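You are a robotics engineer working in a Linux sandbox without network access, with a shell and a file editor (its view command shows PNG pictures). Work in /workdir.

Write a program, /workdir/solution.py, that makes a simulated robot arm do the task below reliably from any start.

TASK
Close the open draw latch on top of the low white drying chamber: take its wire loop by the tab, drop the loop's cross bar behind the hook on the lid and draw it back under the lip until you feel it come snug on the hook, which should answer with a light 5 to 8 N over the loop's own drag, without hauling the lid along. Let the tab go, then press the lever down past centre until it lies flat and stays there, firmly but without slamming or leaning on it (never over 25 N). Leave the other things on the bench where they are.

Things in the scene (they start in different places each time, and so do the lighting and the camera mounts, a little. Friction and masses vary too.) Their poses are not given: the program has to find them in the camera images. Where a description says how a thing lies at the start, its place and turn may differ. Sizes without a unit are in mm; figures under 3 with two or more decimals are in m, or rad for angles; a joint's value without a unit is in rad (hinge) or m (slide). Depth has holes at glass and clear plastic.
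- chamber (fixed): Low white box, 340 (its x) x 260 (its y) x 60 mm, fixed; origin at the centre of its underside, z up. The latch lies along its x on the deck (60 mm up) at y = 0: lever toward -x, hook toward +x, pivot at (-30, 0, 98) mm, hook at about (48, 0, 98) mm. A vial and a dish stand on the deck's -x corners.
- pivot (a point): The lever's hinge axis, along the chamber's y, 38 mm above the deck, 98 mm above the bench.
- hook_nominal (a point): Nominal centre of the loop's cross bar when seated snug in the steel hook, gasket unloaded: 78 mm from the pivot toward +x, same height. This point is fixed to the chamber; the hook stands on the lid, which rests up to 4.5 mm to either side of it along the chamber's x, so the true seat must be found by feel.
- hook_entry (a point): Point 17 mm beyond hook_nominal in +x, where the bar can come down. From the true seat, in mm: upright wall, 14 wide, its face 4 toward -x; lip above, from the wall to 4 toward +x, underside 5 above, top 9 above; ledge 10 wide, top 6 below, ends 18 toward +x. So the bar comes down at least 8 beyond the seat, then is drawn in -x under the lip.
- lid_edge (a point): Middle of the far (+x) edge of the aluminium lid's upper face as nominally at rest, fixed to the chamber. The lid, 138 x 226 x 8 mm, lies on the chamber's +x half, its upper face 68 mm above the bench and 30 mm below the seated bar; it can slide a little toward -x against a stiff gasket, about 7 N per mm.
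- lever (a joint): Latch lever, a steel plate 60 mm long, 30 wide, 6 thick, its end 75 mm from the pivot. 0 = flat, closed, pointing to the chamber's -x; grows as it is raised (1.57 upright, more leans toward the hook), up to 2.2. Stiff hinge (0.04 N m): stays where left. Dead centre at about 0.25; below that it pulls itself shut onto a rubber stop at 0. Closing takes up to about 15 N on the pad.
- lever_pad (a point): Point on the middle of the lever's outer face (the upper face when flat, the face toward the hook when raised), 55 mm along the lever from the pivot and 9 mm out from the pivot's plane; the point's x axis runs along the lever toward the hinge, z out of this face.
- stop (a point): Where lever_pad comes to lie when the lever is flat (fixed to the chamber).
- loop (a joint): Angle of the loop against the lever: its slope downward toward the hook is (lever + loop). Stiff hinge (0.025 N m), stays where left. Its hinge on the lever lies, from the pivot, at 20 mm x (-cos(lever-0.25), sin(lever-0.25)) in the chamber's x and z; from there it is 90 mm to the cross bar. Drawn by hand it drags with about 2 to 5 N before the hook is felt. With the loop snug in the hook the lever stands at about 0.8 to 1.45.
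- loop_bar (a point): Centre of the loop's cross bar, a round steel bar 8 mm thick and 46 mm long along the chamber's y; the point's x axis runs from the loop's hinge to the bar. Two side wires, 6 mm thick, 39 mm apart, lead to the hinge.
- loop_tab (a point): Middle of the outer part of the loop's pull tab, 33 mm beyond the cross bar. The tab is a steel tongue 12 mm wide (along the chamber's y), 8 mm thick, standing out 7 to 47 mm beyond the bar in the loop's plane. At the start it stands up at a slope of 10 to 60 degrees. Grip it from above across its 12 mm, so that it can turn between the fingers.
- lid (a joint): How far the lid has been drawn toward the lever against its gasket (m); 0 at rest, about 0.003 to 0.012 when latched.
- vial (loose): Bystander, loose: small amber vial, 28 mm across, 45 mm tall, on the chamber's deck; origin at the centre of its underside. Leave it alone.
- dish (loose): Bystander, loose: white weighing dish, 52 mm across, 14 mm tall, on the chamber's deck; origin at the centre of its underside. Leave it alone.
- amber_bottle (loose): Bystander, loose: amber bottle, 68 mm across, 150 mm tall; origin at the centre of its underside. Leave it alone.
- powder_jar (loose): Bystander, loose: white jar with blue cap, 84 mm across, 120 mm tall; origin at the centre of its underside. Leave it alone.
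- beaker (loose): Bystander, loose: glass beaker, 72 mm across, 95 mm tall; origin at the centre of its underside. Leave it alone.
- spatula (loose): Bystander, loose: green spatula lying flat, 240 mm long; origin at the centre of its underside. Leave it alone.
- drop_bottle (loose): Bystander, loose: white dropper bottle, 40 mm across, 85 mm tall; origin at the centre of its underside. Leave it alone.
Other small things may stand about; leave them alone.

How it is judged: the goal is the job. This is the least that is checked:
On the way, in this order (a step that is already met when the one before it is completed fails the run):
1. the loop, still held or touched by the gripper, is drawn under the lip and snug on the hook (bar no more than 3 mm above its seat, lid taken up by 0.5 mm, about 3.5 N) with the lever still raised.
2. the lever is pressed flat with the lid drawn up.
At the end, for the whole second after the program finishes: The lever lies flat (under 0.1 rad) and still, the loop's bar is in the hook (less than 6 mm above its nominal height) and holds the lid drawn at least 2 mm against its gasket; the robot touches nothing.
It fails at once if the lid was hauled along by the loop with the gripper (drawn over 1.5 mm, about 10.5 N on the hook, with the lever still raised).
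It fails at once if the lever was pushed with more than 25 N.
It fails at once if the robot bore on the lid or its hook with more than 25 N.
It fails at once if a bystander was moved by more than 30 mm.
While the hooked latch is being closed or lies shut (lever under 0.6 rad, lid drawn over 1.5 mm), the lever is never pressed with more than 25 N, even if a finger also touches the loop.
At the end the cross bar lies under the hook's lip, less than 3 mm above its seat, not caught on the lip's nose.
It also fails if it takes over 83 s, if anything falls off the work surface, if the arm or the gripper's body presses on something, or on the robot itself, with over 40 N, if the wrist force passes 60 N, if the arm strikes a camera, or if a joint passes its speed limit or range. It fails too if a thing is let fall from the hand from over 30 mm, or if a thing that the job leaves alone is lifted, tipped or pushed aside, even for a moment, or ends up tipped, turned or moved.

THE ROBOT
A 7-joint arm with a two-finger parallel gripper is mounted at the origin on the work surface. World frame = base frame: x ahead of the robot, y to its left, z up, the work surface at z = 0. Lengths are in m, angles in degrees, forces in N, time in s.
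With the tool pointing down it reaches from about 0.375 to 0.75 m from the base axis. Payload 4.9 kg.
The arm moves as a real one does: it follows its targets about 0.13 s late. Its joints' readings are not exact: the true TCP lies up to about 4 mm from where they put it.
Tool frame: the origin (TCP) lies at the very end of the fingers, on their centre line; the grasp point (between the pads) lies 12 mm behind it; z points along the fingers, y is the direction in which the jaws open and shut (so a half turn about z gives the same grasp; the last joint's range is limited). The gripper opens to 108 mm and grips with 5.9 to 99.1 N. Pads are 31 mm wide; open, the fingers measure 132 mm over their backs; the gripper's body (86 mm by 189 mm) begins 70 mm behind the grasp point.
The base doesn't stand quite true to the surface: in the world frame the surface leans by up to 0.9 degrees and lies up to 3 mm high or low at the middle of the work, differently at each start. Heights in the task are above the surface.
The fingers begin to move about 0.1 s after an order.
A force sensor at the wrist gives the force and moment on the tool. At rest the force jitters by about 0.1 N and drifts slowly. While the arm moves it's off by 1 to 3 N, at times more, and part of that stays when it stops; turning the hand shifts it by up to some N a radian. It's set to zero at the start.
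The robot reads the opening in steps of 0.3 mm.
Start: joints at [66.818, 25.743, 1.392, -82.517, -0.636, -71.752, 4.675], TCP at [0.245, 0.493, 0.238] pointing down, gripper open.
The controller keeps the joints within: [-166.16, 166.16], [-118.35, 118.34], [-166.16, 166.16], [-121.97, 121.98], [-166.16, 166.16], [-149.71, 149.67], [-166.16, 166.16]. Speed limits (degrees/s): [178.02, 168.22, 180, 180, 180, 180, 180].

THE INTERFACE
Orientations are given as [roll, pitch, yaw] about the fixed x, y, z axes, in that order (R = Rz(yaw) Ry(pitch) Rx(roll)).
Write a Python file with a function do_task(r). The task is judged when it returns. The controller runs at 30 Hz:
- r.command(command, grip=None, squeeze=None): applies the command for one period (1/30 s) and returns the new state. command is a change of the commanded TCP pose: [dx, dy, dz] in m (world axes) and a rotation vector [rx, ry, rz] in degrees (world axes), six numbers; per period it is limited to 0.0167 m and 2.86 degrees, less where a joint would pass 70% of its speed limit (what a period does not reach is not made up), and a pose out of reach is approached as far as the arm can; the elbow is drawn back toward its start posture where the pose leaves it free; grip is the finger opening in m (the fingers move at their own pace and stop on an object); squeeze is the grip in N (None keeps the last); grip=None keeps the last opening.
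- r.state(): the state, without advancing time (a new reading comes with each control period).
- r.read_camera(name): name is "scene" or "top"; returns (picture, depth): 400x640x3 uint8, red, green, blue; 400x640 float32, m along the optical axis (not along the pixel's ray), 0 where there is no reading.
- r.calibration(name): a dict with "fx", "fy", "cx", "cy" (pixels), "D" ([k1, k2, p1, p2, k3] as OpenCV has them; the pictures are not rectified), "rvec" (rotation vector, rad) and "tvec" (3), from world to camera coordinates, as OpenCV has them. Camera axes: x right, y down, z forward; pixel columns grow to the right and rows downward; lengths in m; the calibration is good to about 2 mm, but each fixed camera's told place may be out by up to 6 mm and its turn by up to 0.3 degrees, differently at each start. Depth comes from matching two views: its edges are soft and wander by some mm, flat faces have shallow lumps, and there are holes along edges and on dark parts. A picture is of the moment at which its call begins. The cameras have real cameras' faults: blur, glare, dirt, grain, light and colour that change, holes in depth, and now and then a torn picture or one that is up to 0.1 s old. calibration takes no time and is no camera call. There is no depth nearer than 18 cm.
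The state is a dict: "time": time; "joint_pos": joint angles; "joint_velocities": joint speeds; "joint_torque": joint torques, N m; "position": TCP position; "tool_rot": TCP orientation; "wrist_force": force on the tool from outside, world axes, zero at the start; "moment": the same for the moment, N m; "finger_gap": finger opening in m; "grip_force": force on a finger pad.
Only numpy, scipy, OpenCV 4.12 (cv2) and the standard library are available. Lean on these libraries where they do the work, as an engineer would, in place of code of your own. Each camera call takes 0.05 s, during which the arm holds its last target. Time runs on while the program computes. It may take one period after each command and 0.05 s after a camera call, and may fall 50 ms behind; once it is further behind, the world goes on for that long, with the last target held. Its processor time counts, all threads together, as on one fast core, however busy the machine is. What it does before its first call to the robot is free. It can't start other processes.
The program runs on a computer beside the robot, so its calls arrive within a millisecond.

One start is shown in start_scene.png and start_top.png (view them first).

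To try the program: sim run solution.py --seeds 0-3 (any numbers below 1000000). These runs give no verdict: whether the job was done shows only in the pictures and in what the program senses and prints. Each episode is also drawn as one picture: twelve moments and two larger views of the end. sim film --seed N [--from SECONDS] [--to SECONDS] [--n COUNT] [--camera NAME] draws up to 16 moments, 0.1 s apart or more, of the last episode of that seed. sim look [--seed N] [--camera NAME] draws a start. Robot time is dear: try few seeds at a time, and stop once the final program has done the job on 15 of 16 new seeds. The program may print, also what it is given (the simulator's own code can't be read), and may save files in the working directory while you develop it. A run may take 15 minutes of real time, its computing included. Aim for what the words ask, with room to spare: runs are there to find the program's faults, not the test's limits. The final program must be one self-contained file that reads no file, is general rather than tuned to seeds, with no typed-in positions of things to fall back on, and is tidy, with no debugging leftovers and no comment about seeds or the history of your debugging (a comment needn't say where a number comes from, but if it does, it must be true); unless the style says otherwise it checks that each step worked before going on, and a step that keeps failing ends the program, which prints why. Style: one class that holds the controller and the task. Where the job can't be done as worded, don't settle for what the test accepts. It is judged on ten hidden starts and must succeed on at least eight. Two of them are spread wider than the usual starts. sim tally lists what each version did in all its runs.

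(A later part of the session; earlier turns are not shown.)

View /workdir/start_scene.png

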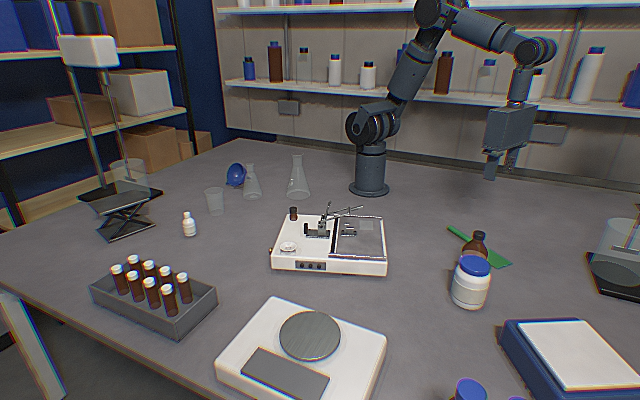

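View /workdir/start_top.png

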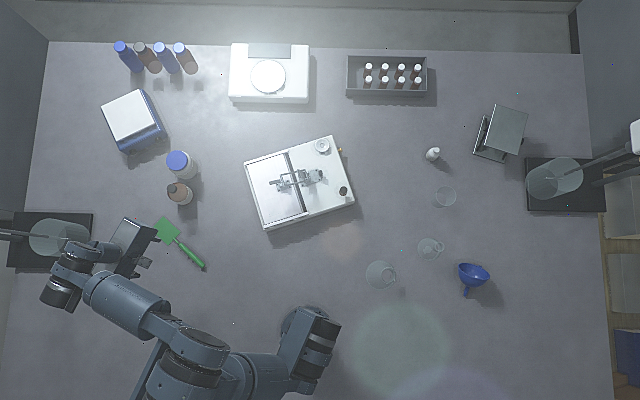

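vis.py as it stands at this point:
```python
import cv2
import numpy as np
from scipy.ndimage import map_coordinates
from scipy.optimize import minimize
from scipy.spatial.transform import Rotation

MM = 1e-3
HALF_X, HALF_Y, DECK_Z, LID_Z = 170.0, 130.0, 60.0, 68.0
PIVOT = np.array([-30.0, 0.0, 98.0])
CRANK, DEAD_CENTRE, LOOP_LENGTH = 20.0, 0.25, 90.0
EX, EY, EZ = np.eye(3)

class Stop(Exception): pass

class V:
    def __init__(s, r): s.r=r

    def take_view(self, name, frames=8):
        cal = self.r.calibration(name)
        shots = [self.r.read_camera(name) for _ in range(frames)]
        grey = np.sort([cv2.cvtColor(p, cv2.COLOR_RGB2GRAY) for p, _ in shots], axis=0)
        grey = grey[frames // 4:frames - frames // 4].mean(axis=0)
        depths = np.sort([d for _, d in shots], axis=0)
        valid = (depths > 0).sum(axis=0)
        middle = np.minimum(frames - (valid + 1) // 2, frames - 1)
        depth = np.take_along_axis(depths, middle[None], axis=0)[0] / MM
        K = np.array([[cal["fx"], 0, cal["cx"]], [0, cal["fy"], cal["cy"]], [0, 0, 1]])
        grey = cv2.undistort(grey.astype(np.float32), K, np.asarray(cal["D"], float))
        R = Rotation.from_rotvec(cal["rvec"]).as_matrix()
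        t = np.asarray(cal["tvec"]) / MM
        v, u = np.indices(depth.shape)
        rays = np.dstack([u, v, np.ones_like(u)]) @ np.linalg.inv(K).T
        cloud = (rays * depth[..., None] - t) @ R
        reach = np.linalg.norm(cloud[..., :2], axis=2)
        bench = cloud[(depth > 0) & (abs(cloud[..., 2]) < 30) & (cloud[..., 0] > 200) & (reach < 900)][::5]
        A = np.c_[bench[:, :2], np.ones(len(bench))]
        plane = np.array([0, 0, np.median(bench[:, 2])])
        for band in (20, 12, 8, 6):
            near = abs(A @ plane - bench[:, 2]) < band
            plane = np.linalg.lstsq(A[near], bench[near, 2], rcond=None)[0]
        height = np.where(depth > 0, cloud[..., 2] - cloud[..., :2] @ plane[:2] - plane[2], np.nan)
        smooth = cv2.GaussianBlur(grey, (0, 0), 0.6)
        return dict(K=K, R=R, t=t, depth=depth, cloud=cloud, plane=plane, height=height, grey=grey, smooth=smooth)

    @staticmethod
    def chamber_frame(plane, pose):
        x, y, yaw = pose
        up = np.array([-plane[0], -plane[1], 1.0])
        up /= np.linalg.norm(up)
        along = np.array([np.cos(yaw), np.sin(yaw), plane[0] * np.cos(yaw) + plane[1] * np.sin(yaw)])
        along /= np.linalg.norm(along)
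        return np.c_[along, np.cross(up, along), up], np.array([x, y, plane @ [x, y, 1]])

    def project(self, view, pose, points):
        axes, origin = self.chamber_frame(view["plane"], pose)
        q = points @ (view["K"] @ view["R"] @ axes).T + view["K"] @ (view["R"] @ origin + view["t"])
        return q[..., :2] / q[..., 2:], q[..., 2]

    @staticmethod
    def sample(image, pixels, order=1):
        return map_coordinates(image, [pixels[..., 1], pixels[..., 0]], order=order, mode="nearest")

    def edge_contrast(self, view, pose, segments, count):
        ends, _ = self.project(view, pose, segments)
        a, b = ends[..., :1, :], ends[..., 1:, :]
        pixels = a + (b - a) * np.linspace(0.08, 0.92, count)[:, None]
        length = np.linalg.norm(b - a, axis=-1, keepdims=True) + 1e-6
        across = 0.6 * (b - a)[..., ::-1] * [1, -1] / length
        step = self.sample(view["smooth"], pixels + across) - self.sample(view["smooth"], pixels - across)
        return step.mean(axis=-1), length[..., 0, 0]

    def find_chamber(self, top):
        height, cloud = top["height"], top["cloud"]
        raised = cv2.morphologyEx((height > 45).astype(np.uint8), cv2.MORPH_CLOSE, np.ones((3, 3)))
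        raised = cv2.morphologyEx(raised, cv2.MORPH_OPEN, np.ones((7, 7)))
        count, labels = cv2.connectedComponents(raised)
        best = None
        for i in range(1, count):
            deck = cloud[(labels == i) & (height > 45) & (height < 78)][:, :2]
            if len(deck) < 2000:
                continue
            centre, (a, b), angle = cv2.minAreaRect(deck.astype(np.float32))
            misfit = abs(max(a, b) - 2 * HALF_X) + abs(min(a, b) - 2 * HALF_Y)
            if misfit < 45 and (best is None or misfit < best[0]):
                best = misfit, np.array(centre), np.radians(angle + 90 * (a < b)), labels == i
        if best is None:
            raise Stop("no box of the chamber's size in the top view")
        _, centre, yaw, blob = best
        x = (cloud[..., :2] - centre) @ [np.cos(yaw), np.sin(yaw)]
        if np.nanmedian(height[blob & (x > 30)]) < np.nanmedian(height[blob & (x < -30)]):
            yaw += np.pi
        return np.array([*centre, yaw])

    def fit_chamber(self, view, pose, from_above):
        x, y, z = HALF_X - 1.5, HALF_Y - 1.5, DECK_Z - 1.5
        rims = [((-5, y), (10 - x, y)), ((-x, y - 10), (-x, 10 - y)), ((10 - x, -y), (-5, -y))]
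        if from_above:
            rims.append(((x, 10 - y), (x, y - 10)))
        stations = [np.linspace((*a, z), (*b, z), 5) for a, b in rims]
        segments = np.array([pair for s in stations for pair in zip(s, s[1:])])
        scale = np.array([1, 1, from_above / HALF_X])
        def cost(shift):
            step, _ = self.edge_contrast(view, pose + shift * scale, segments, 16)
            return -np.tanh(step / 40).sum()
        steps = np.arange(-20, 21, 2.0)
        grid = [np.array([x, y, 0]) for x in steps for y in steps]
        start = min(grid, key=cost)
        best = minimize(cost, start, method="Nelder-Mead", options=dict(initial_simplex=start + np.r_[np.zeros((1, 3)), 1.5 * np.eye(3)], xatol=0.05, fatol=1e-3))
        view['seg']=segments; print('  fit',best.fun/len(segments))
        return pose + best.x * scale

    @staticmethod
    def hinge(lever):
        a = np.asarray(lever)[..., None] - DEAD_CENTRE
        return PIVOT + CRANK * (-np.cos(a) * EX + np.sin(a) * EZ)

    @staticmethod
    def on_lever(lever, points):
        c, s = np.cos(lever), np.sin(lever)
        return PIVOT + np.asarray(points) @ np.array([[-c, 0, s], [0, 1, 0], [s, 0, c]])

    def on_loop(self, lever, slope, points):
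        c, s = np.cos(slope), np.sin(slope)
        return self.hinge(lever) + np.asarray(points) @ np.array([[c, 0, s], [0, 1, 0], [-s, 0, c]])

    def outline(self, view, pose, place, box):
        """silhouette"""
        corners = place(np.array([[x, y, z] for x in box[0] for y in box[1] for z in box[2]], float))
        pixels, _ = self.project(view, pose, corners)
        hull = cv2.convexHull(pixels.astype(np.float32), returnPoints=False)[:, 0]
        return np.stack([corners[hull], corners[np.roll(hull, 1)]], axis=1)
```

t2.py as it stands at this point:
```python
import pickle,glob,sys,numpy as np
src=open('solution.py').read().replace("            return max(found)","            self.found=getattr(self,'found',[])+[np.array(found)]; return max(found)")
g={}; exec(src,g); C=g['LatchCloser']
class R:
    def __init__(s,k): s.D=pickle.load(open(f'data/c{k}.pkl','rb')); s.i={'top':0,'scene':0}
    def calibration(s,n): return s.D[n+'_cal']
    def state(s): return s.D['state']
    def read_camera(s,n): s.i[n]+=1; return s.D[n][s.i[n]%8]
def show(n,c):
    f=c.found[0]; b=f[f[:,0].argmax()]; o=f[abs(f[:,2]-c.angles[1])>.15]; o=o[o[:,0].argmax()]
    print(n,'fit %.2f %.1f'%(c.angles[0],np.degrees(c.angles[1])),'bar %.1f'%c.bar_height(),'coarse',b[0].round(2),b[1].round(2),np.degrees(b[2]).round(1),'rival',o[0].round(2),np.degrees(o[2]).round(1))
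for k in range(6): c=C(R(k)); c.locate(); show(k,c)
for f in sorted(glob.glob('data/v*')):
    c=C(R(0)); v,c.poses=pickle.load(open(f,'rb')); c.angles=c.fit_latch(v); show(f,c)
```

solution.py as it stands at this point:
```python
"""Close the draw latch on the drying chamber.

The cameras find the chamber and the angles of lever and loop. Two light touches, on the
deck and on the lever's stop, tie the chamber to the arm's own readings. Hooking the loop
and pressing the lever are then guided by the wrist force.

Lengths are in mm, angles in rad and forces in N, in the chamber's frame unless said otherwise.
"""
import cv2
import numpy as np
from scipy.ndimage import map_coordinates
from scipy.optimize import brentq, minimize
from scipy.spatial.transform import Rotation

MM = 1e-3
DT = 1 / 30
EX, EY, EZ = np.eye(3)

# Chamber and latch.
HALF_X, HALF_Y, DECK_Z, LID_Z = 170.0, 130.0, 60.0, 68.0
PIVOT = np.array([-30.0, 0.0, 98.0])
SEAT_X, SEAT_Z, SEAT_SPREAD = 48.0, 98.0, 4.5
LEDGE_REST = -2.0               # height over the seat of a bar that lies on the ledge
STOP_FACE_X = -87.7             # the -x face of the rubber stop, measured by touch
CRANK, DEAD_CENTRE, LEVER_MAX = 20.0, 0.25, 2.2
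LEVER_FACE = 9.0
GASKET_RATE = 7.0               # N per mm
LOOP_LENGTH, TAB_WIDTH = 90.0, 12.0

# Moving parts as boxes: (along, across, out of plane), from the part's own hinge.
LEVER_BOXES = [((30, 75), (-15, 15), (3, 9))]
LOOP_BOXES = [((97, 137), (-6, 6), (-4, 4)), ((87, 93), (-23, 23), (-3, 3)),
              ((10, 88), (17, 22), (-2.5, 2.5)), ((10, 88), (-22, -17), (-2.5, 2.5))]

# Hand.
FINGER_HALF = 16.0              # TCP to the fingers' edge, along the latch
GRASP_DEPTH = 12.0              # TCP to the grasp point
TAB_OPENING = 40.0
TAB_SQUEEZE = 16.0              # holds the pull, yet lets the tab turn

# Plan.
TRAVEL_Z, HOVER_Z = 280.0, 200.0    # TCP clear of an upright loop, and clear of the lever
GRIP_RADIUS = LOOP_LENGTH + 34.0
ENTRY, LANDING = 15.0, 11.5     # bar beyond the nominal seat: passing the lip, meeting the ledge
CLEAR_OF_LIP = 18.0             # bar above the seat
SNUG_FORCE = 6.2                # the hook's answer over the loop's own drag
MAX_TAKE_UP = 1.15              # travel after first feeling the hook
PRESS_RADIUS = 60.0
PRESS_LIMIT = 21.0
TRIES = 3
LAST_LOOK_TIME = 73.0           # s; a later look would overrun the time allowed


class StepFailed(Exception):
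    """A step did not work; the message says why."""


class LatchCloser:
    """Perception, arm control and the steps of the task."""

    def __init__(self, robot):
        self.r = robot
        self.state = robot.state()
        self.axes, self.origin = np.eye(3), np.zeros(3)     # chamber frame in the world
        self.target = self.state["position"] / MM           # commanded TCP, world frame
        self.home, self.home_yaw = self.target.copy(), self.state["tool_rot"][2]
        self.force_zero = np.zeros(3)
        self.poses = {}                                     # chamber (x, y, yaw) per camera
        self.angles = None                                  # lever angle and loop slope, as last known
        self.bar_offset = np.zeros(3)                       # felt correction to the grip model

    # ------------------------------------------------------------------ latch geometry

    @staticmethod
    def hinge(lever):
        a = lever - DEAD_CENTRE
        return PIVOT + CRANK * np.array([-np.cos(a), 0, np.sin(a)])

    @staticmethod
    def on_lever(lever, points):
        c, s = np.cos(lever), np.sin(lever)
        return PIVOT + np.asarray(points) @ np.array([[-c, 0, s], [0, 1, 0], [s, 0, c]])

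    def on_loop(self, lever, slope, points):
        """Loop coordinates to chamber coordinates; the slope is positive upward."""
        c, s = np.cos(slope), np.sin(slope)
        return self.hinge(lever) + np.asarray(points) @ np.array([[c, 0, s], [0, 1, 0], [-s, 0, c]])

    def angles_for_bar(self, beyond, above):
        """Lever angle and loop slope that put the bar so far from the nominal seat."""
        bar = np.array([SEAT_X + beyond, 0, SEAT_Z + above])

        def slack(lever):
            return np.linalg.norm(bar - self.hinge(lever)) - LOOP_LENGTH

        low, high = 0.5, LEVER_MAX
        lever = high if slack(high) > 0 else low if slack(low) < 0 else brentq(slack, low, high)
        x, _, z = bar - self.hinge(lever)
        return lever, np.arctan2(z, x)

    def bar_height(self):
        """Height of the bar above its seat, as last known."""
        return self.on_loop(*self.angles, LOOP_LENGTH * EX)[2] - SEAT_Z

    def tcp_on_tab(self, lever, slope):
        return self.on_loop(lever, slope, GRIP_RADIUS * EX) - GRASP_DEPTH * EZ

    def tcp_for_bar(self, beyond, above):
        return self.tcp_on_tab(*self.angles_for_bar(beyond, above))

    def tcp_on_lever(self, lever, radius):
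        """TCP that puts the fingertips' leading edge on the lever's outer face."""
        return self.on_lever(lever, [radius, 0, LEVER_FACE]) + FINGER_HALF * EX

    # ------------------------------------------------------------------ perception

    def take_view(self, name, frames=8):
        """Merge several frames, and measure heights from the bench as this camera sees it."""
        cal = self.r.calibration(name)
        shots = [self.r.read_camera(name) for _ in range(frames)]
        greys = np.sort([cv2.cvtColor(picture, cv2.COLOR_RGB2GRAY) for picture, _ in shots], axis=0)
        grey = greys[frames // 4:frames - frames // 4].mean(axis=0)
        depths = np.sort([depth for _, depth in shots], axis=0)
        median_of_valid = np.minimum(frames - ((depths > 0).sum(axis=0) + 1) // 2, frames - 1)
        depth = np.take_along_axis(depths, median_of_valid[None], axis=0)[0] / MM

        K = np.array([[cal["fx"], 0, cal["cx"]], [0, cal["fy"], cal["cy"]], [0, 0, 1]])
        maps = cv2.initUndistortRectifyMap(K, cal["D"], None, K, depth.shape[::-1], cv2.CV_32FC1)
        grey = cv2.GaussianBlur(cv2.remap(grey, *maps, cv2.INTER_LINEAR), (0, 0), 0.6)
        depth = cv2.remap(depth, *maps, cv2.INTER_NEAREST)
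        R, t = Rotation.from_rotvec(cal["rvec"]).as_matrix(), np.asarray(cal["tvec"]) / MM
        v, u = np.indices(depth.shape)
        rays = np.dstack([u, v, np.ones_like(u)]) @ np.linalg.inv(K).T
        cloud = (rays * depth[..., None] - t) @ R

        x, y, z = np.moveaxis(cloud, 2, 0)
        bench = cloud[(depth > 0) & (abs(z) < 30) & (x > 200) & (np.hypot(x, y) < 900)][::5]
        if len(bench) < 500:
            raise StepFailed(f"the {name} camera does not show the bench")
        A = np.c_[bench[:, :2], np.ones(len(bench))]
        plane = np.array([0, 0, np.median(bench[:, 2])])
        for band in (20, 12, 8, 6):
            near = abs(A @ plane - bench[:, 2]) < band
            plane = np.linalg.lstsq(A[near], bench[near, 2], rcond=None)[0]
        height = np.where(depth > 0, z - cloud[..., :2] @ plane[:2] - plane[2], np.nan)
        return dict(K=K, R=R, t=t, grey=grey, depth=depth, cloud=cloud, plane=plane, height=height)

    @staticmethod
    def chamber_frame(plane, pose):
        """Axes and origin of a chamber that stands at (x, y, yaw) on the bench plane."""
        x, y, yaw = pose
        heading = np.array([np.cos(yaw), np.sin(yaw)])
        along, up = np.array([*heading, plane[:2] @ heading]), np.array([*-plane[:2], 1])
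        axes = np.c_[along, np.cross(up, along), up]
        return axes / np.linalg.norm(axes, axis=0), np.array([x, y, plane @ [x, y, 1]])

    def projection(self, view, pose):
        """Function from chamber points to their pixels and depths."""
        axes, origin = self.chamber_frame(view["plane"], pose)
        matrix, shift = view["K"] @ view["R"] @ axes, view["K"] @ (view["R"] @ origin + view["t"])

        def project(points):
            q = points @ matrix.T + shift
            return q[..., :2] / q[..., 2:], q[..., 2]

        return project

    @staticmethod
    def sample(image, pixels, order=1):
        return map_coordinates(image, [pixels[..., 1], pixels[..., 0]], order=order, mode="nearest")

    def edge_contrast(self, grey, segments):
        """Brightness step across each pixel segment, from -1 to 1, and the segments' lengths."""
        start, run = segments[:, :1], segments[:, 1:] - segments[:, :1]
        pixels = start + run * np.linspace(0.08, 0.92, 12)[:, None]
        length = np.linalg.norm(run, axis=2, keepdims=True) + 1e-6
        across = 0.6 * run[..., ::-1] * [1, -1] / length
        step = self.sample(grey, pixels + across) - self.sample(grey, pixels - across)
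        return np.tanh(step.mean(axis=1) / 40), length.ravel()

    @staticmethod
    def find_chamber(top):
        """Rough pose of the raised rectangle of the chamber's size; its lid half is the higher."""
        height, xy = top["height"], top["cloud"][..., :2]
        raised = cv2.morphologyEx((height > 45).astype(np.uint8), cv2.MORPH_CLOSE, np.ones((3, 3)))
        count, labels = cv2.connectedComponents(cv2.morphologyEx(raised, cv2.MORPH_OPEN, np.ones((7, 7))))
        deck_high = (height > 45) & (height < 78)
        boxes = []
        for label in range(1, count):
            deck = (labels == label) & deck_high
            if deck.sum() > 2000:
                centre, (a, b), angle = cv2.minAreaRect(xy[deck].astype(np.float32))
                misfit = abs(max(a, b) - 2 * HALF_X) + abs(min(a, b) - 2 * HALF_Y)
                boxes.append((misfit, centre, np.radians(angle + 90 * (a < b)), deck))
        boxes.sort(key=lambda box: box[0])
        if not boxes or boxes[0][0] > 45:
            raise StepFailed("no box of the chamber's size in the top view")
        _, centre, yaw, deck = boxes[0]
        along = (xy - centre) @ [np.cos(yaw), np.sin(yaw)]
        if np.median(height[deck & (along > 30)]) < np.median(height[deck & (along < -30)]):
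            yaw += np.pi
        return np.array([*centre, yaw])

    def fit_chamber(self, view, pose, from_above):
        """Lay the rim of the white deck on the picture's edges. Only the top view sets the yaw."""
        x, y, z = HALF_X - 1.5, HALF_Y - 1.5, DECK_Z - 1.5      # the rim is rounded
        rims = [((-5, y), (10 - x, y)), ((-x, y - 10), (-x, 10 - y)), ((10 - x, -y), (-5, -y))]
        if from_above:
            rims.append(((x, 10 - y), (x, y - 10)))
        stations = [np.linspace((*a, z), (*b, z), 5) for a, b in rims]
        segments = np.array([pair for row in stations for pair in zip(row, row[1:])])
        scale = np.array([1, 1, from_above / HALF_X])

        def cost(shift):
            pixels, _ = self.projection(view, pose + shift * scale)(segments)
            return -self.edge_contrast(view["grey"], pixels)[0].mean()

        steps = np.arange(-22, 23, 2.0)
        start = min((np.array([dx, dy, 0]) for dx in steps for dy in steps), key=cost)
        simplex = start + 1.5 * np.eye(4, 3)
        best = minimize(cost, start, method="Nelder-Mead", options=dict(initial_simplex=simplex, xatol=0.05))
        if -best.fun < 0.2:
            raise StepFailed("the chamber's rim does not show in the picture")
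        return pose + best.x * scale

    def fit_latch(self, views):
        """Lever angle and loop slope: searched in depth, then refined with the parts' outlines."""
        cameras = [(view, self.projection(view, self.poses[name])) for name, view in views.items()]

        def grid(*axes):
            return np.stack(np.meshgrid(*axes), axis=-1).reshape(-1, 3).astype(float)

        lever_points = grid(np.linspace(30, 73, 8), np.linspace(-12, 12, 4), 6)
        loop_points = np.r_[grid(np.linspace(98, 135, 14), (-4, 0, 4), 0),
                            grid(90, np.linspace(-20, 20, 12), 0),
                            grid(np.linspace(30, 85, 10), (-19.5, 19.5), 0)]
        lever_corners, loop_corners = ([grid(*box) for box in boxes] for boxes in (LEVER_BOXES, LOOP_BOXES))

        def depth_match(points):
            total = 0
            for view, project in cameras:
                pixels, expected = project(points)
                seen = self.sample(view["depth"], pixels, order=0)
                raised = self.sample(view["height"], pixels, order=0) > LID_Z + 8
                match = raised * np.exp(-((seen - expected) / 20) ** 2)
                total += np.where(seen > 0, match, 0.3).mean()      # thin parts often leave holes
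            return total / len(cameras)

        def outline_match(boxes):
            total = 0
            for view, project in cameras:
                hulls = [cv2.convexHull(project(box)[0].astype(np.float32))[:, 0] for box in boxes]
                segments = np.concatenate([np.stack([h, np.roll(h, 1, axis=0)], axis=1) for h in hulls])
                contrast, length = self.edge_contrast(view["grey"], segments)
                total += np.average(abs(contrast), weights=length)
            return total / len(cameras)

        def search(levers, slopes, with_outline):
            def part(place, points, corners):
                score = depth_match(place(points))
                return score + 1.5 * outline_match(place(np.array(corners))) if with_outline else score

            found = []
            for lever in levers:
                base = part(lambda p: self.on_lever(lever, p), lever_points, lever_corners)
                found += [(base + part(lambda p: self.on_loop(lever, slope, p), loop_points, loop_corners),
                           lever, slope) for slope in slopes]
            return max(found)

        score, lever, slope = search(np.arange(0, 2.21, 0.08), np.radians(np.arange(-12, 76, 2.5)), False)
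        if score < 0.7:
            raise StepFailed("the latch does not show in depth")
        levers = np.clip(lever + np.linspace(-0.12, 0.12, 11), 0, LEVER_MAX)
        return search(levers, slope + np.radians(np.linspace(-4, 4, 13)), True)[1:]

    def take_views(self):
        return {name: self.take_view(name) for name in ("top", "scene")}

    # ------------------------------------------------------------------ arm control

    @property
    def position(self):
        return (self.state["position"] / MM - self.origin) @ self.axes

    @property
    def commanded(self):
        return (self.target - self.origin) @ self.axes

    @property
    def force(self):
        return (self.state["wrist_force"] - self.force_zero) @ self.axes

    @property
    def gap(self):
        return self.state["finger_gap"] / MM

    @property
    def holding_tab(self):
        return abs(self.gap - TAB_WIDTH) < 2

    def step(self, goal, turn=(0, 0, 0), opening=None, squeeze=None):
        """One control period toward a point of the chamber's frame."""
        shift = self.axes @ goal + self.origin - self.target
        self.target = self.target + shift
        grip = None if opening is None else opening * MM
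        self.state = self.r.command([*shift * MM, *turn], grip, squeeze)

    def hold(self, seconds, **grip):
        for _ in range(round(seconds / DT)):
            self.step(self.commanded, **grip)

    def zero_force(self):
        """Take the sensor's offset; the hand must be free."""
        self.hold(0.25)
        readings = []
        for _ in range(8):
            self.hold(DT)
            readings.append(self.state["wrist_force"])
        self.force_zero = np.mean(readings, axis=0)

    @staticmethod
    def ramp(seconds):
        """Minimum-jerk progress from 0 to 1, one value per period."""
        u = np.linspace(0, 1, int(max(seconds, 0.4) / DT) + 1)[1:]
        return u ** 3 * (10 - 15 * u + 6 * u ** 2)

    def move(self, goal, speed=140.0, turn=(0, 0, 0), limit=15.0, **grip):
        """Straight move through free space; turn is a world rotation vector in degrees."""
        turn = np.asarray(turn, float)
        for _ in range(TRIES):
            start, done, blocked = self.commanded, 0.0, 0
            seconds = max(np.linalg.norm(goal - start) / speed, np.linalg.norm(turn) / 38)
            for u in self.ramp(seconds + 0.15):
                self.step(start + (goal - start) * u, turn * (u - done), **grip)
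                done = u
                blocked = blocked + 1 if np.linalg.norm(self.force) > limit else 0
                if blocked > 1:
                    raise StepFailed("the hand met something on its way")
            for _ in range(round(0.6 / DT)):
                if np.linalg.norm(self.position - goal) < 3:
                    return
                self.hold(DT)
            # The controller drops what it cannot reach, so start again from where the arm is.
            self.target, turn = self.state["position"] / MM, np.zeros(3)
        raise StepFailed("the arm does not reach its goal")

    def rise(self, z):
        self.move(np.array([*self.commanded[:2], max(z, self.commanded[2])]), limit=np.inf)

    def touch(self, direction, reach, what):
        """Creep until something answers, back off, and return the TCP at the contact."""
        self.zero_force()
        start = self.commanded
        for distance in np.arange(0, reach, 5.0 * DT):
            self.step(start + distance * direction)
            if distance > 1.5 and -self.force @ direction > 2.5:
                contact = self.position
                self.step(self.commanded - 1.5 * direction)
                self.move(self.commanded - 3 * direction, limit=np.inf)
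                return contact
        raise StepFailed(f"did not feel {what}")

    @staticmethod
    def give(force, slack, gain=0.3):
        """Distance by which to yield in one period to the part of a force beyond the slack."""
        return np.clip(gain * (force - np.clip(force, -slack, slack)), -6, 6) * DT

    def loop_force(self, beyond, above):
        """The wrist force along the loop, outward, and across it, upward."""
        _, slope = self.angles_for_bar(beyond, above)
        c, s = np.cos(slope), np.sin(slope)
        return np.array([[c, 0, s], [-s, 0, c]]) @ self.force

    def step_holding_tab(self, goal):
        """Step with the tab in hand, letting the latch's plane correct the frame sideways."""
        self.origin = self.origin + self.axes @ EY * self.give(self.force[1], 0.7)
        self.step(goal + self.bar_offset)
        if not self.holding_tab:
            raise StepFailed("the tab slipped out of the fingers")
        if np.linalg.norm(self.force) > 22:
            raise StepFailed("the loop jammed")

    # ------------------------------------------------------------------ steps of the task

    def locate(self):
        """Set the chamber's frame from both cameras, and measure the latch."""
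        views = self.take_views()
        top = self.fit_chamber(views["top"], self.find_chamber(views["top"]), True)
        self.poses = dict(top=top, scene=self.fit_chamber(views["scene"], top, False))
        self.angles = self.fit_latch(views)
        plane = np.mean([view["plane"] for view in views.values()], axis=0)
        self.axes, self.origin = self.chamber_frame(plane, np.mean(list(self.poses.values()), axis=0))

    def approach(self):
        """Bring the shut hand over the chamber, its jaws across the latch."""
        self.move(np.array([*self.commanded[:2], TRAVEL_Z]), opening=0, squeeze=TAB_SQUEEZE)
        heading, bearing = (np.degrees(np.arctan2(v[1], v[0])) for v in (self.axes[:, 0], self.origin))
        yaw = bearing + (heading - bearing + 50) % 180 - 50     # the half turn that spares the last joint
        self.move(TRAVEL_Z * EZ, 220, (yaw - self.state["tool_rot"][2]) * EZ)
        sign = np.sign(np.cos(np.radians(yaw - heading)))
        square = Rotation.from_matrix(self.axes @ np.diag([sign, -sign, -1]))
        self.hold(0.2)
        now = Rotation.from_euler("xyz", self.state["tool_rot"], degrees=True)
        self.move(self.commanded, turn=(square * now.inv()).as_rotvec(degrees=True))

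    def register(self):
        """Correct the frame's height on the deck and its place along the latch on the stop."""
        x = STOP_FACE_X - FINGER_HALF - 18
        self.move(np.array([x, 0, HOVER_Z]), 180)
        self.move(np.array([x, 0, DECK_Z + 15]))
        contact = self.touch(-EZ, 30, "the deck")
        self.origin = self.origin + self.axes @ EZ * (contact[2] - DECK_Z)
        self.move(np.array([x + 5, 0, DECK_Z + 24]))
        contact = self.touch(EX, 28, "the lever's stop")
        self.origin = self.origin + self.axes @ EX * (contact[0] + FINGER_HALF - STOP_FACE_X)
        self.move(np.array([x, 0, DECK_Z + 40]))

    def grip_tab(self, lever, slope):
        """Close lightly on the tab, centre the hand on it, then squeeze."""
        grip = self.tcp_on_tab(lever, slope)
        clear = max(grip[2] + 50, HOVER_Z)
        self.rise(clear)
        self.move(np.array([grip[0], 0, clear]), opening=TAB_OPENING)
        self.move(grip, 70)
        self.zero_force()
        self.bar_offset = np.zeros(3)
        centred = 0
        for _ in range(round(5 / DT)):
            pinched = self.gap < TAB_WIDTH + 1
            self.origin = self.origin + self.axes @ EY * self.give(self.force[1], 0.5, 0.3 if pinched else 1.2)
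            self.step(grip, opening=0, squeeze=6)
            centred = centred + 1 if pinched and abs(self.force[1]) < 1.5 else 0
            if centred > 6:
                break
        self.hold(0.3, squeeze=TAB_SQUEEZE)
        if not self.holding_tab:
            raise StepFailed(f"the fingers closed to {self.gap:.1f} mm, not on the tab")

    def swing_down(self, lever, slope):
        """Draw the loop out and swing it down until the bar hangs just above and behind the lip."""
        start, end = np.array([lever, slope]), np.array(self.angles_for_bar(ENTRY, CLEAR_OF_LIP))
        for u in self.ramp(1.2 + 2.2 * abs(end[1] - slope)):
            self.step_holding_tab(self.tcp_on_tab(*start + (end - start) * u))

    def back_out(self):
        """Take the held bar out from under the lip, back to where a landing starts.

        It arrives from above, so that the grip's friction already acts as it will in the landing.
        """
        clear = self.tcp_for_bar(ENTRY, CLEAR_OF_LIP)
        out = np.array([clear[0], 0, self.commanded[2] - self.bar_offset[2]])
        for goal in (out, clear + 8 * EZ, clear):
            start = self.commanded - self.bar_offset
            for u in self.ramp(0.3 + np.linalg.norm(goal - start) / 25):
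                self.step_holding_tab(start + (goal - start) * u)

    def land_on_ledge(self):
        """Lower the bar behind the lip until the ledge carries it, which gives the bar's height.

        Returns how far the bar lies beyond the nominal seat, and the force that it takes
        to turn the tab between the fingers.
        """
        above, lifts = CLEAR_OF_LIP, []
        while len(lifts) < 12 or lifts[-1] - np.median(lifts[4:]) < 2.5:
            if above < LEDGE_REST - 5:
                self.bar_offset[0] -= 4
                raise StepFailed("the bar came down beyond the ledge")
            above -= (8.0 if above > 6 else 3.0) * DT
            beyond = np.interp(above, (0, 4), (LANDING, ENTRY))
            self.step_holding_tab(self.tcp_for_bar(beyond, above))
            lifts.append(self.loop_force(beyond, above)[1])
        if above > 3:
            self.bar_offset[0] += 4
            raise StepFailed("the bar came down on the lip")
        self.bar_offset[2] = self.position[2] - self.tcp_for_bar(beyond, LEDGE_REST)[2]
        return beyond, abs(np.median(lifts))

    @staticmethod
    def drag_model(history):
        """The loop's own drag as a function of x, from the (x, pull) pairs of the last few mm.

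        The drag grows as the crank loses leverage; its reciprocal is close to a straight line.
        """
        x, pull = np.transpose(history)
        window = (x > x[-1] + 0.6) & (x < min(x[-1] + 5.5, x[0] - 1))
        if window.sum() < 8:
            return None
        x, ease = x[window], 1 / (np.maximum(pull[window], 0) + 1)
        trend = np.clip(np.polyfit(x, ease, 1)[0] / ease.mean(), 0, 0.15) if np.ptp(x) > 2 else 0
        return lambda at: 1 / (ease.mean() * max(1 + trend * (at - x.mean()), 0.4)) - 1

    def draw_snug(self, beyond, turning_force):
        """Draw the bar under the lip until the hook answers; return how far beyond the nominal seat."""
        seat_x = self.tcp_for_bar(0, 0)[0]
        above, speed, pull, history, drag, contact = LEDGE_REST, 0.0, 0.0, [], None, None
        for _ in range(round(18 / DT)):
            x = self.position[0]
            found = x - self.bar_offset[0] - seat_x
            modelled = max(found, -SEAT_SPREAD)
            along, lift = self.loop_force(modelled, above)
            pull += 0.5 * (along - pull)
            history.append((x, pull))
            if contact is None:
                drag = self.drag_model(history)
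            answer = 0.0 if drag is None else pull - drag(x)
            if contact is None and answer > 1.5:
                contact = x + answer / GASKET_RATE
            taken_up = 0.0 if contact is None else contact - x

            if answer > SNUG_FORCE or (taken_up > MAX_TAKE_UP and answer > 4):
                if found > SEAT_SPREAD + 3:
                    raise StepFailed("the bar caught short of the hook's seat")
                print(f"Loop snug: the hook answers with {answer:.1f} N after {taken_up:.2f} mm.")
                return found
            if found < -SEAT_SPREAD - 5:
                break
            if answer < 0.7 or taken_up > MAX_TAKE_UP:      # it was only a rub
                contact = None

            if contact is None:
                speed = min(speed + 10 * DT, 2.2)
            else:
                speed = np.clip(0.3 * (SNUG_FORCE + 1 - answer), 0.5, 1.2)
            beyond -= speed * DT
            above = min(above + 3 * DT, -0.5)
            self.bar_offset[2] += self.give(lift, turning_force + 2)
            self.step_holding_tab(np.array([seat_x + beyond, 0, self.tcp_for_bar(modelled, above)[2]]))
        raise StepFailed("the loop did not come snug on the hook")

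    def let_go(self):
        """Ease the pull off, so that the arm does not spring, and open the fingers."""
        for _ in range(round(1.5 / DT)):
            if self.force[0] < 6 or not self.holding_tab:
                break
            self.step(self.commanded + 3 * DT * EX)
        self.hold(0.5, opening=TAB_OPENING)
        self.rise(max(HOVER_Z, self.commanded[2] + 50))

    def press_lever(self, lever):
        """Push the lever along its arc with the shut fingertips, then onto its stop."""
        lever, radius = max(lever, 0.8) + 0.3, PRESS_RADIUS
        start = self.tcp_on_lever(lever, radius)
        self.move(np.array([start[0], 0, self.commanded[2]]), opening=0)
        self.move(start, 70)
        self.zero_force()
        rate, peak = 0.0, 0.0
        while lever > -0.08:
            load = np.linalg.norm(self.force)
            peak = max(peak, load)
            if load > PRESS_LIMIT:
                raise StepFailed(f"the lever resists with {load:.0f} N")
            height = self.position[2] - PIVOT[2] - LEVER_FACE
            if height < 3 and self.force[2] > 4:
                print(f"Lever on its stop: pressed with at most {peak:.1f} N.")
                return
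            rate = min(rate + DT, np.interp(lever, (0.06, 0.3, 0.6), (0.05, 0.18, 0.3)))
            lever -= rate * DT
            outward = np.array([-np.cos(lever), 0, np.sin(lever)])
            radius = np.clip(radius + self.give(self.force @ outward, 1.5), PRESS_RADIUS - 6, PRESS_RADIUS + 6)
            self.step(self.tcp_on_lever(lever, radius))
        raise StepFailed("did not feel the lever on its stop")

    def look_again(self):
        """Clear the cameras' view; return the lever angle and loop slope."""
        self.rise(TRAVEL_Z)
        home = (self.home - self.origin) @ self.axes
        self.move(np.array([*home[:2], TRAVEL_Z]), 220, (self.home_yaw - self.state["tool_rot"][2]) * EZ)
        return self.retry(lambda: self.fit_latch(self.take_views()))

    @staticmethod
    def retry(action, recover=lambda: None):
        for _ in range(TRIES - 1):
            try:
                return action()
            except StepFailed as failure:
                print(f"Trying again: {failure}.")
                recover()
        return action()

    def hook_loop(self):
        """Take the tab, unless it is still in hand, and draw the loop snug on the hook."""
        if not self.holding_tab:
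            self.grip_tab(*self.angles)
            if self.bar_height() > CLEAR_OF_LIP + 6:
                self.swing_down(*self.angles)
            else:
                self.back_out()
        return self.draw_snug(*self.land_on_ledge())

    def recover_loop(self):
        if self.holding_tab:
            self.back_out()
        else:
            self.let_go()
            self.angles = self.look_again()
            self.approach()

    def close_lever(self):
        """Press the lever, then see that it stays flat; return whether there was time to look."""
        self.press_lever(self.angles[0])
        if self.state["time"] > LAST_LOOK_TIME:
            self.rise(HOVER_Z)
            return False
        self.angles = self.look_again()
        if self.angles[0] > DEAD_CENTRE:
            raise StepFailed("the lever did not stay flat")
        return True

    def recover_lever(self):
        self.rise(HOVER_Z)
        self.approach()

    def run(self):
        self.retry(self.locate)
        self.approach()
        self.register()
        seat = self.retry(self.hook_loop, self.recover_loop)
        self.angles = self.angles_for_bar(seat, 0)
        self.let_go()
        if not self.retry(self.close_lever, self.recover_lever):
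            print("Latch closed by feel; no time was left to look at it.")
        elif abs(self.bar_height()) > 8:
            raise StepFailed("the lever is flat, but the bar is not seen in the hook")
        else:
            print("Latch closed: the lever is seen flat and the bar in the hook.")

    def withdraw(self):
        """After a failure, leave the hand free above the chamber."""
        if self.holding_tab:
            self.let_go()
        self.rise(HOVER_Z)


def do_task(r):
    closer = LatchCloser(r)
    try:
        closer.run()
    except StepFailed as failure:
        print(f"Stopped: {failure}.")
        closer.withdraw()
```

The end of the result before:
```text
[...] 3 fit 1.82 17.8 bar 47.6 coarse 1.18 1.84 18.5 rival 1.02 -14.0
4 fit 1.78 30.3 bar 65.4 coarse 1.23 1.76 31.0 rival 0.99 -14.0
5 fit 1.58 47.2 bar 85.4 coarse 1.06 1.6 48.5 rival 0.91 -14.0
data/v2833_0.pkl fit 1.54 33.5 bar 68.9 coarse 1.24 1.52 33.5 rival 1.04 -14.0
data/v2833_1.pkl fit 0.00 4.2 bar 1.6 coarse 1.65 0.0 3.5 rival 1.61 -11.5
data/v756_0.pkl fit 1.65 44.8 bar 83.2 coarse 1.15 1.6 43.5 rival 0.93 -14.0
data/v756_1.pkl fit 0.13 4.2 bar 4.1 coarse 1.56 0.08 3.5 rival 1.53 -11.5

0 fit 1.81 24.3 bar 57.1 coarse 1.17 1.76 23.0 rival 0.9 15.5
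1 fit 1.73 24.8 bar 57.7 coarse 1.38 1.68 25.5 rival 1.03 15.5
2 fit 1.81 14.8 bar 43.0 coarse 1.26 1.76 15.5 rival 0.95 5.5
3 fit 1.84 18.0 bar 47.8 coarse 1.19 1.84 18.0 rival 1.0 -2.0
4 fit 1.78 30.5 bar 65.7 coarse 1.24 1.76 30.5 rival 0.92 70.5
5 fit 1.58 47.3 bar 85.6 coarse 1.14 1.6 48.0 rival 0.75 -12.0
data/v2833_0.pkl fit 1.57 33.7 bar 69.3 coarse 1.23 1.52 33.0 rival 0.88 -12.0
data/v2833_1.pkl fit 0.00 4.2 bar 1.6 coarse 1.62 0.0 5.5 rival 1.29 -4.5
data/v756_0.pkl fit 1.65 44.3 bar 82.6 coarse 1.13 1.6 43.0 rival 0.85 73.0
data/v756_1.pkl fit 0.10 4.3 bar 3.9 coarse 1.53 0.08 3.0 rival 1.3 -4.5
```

```bash
cd /workdir; cp solution.py old.py; python3 - <<'E'
s=open('solution.py').read()
def rep(a,b):
    global s
    assert s.count(a)==1,a
    s=s.replace(a,b)
i=s.index("    @staticmethod\n    def find_chamber"); j=s.index("    def fit_chamber")
s=s[:i]+'''    def find_chamber(self, top):
        """Rough pose: match the chamber's outline to a map of what stands at deck height."""
        cell = 4.0
        x, y = np.mgrid[100:1000:cell, -600:600:cell]
        pixels, _ = self.projection(top, (0, 0, 0))(np.dstack([x, y, np.full_like(x, DECK_Z)]))
        height = self.sample(top["height"], pixels, order=0)
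        deck = np.where(np.isnan(height), 0.5, (height > 40) & (height < 80)).astype(np.float32)
        dx, dy = np.mgrid[-60:61, -60:61] * cell
        matches = []
        for yaw in np.radians(np.arange(0, 180, 1.5)):
            c, s = np.cos(yaw), np.sin(yaw)
            outside = np.maximum(abs(c * dx + s * dy) - HALF_X, abs(c * dy - s * dx) - HALF_Y)
            inner, outer = abs(outside + 8) < 8, abs(outside - 8) < 8
            score = cv2.filter2D(deck, -1, inner / inner.sum() - outer / outer.sum())
            best = np.unravel_index(score.argmax(), score.shape)
            matches.append((score[best], x[best], y[best], yaw))
        score, *centre, yaw = max(matches)
        if score < 0.55:
            raise StepFailed("no box of the chamber's size in the top view")

        def deck_height(side):
            points = np.stack(np.meshgrid(side * np.arange(40, 150, 5), np.arange(-100, 100, 5), DECK_Z), -1)
            pixels, _ = self.projection(top, (*centre, yaw))(points)
            return np.nanmedian(self.sample(top["height"], pixels, order=0))

        return np.array([*centre, yaw + np.pi * (deck_height(1) < deck_height(-1))])    # the lid is on +x

'''+s[j:]
rep("    def fit_latch(self, views):","    def fit_latch(self, views, lowest_slope=-12):")
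rep('''        """Lever angle and loop slope: searched in depth, then refined with the parts' outlines."""''','''        """Lever angle and loop slope: searched in depth, then refined with the parts' outlines.

        The search starts at lowest_slope, in degrees.
        """''')
rep('''        score, lever, slope = search(np.arange(0, 2.21, 0.08), np.radians(np.arange(-12, 76, 2.5)), False)
''','''        slopes = np.radians(np.arange(lowest_slope, 76, 2.5))
        score, lever, slope = search(np.arange(0, LEVER_MAX, 0.08), slopes, False)
''')
rep("self.angles = self.fit_latch(views)\n","self.angles = self.fit_latch(views, lowest_slope=3)     # the tab starts raised\n")
rep("grey=grey, depth=depth, cloud=cloud, plane","grey=grey, depth=depth, plane")
rep("LAST_LOOK_TIME = 73.0           # s; a later look would overrun the time allowed","LAST_PRESS_TIME, LAST_LOOK_TIME = 62.0, 72.0    # s; begun later, they would overrun the time allowed")
rep('''    def recover_lever(self):
''','''    def recover_lever(self):
        if self.state["time"] > LAST_PRESS_TIME:
            raise StepFailed("no time is left to press the lever again")
''')
s=s.replace("        return dict(K=K, R=R, t=t,","        return dict(K=K, R=R, t=t,")
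open('solution.py','w').write(s)
E
python3 t2.py; cat > t3.py <<'E'
exec(open('t2.py').read().split('def show')[0]); import old,time
f=lambda p:np.round([p[0],p[1],np.degrees(p[2])],2)
for k in range(6):
    a=old.LatchCloser(R(k)); a.locate(); c=C(R(k)); t=time.process_time(); c.locate(); t=time.process_time()-t
    v=c.take_view('top'); print(f(a.poses['top']),f(c.poses['top']),f(c.find_chamber(v)),round(t,2))
    # a neighbour of the same height against one side, and an occluded corner
    px=lambda P:c.projection(v,c.poses['top'])(np.array(P,float))[0].astype(np.int32)
    h=v['height'].copy(); cv2=g['cv2']
    cv2.fillPoly(h,[px([[-100,-134,60],[150,-134,60],[150,-330,60],[-100,-330,60]])],62.); cv2.fillPoly(h,[px([[110,60,60],[260,60,60],[260,200,60],[110,200,60]])],500.)
    w=dict(v,height=h); print('    spoiled',f(c.fit_chamber(w,c.find_chamber(w),True)))
E
sed -i 's/        if score < 0.55:/        if score < 0.55:/' solution.py; python3 t3.py
python3 - <<'E'
exec(open('/workdir/t2.py').read().replace("g={};","src=src.replace('        if score < 0.55:','        print(score,max(m[0] for m in matches));\\n        if score < 0.55:'); g={};").split('def show')[0].replace("open('solution","open('/workdir/solution").replace("f'data","f'/workdir/data"))
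for k in range(6):
    c=C(R(k)); v=c.take_view('top'); p=c.find_chamber(v); h=v['height'].copy()
    g['cv2'].fillPoly(h,[c.projection(v,p)(np.array([[-190,-150,60],[190,-150,60],[190,150,60],[-190,150,60.]]))[0].astype(np.int32)],0.)
    try: c.find_chamber(dict(v,height=h))
    except Exception as e: print('  without chamber:',e)
E
```

```text
0 fit 1.81 24.3 bar 57.1 coarse 1.17 1.76 23.0 rival 0.89 15.5
1 fit 1.70 24.2 bar 56.7 coarse 1.38 1.68 25.5 rival 1.02 15.5
2 fit 1.81 14.8 bar 43.0 coarse 1.26 1.76 15.5 rival 0.95 5.5
3 fit 1.84 18.0 bar 47.8 coarse 1.19 1.84 18.0 rival 0.97 8.0
4 fit 1.78 30.5 bar 65.7 coarse 1.24 1.76 30.5 rival 0.92 70.5
5 fit 1.58 47.3 bar 85.6 coarse 1.14 1.6 48.0 rival 0.72 38.0
data/v2833_0.pkl fit 1.57 33.7 bar 69.3 coarse 1.23 1.52 33.0 rival 0.88 -12.0
data/v2833_1.pkl fit 0.00 4.2 bar 1.6 coarse 1.62 0.0 5.5 rival 1.29 -4.5
data/v756_0.pkl fit 1.65 44.3 bar 82.6 coarse 1.13 1.6 43.0 rival 0.85 73.0
data/v756_1.pkl fit 0.10 4.3 bar 3.9 coarse 1.53 0.08 3.0 rival 1.3 -4.5
[584.12 -79.81  94.81] [584.09 -79.81  94.83] [580.  -80.   94.5] 0.65
    spoiled [584.09 -79.81  94.83]
[574.77 -81.09  67.99] [574.74 -81.11  68.  ] [572.  -80.   67.5] 0.64
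    spoiled [574.74 -81.11  68.  ]
[533.93  43.58  64.01] [533.93  43.55  64.02] [536.  40.  63.] 0.62
    spoiled [534.    43.52  64.03]
[474.16 106.26 108.89] [474.16 106.25 108.88] [476.  104.  109.5] 0.62
    spoiled [983.2  156.95 180.08]
[555.24 -75.04  67.2 ] [555.29 -75.01  67.2 ] [556.  -76.   67.5] 0.61
    spoiled [985.36 186.05 179.8 ]
[537.2  139.9   78.37] [537.18 139.92  78.39] [536. 136.  78.] 0.63
    spoiled [537.18 139.92  78.39]
0.83622 0.83622
0.5693974 0.5693974
0.8656826 0.8656826
0.4796755 0.4796755
  without chamber: no box of the chamber's size in the top view
0.8379591 0.8379591
0.57776564 0.57776564
0.8403153 0.8403153
0.66459036 0.66459036
0.8060237 0.8060237
0.68189514 0.68189514
0.8841356 0.8841356
0.4592619 0.4592619
  without chamber: no box of the chamber's size in the top view
```

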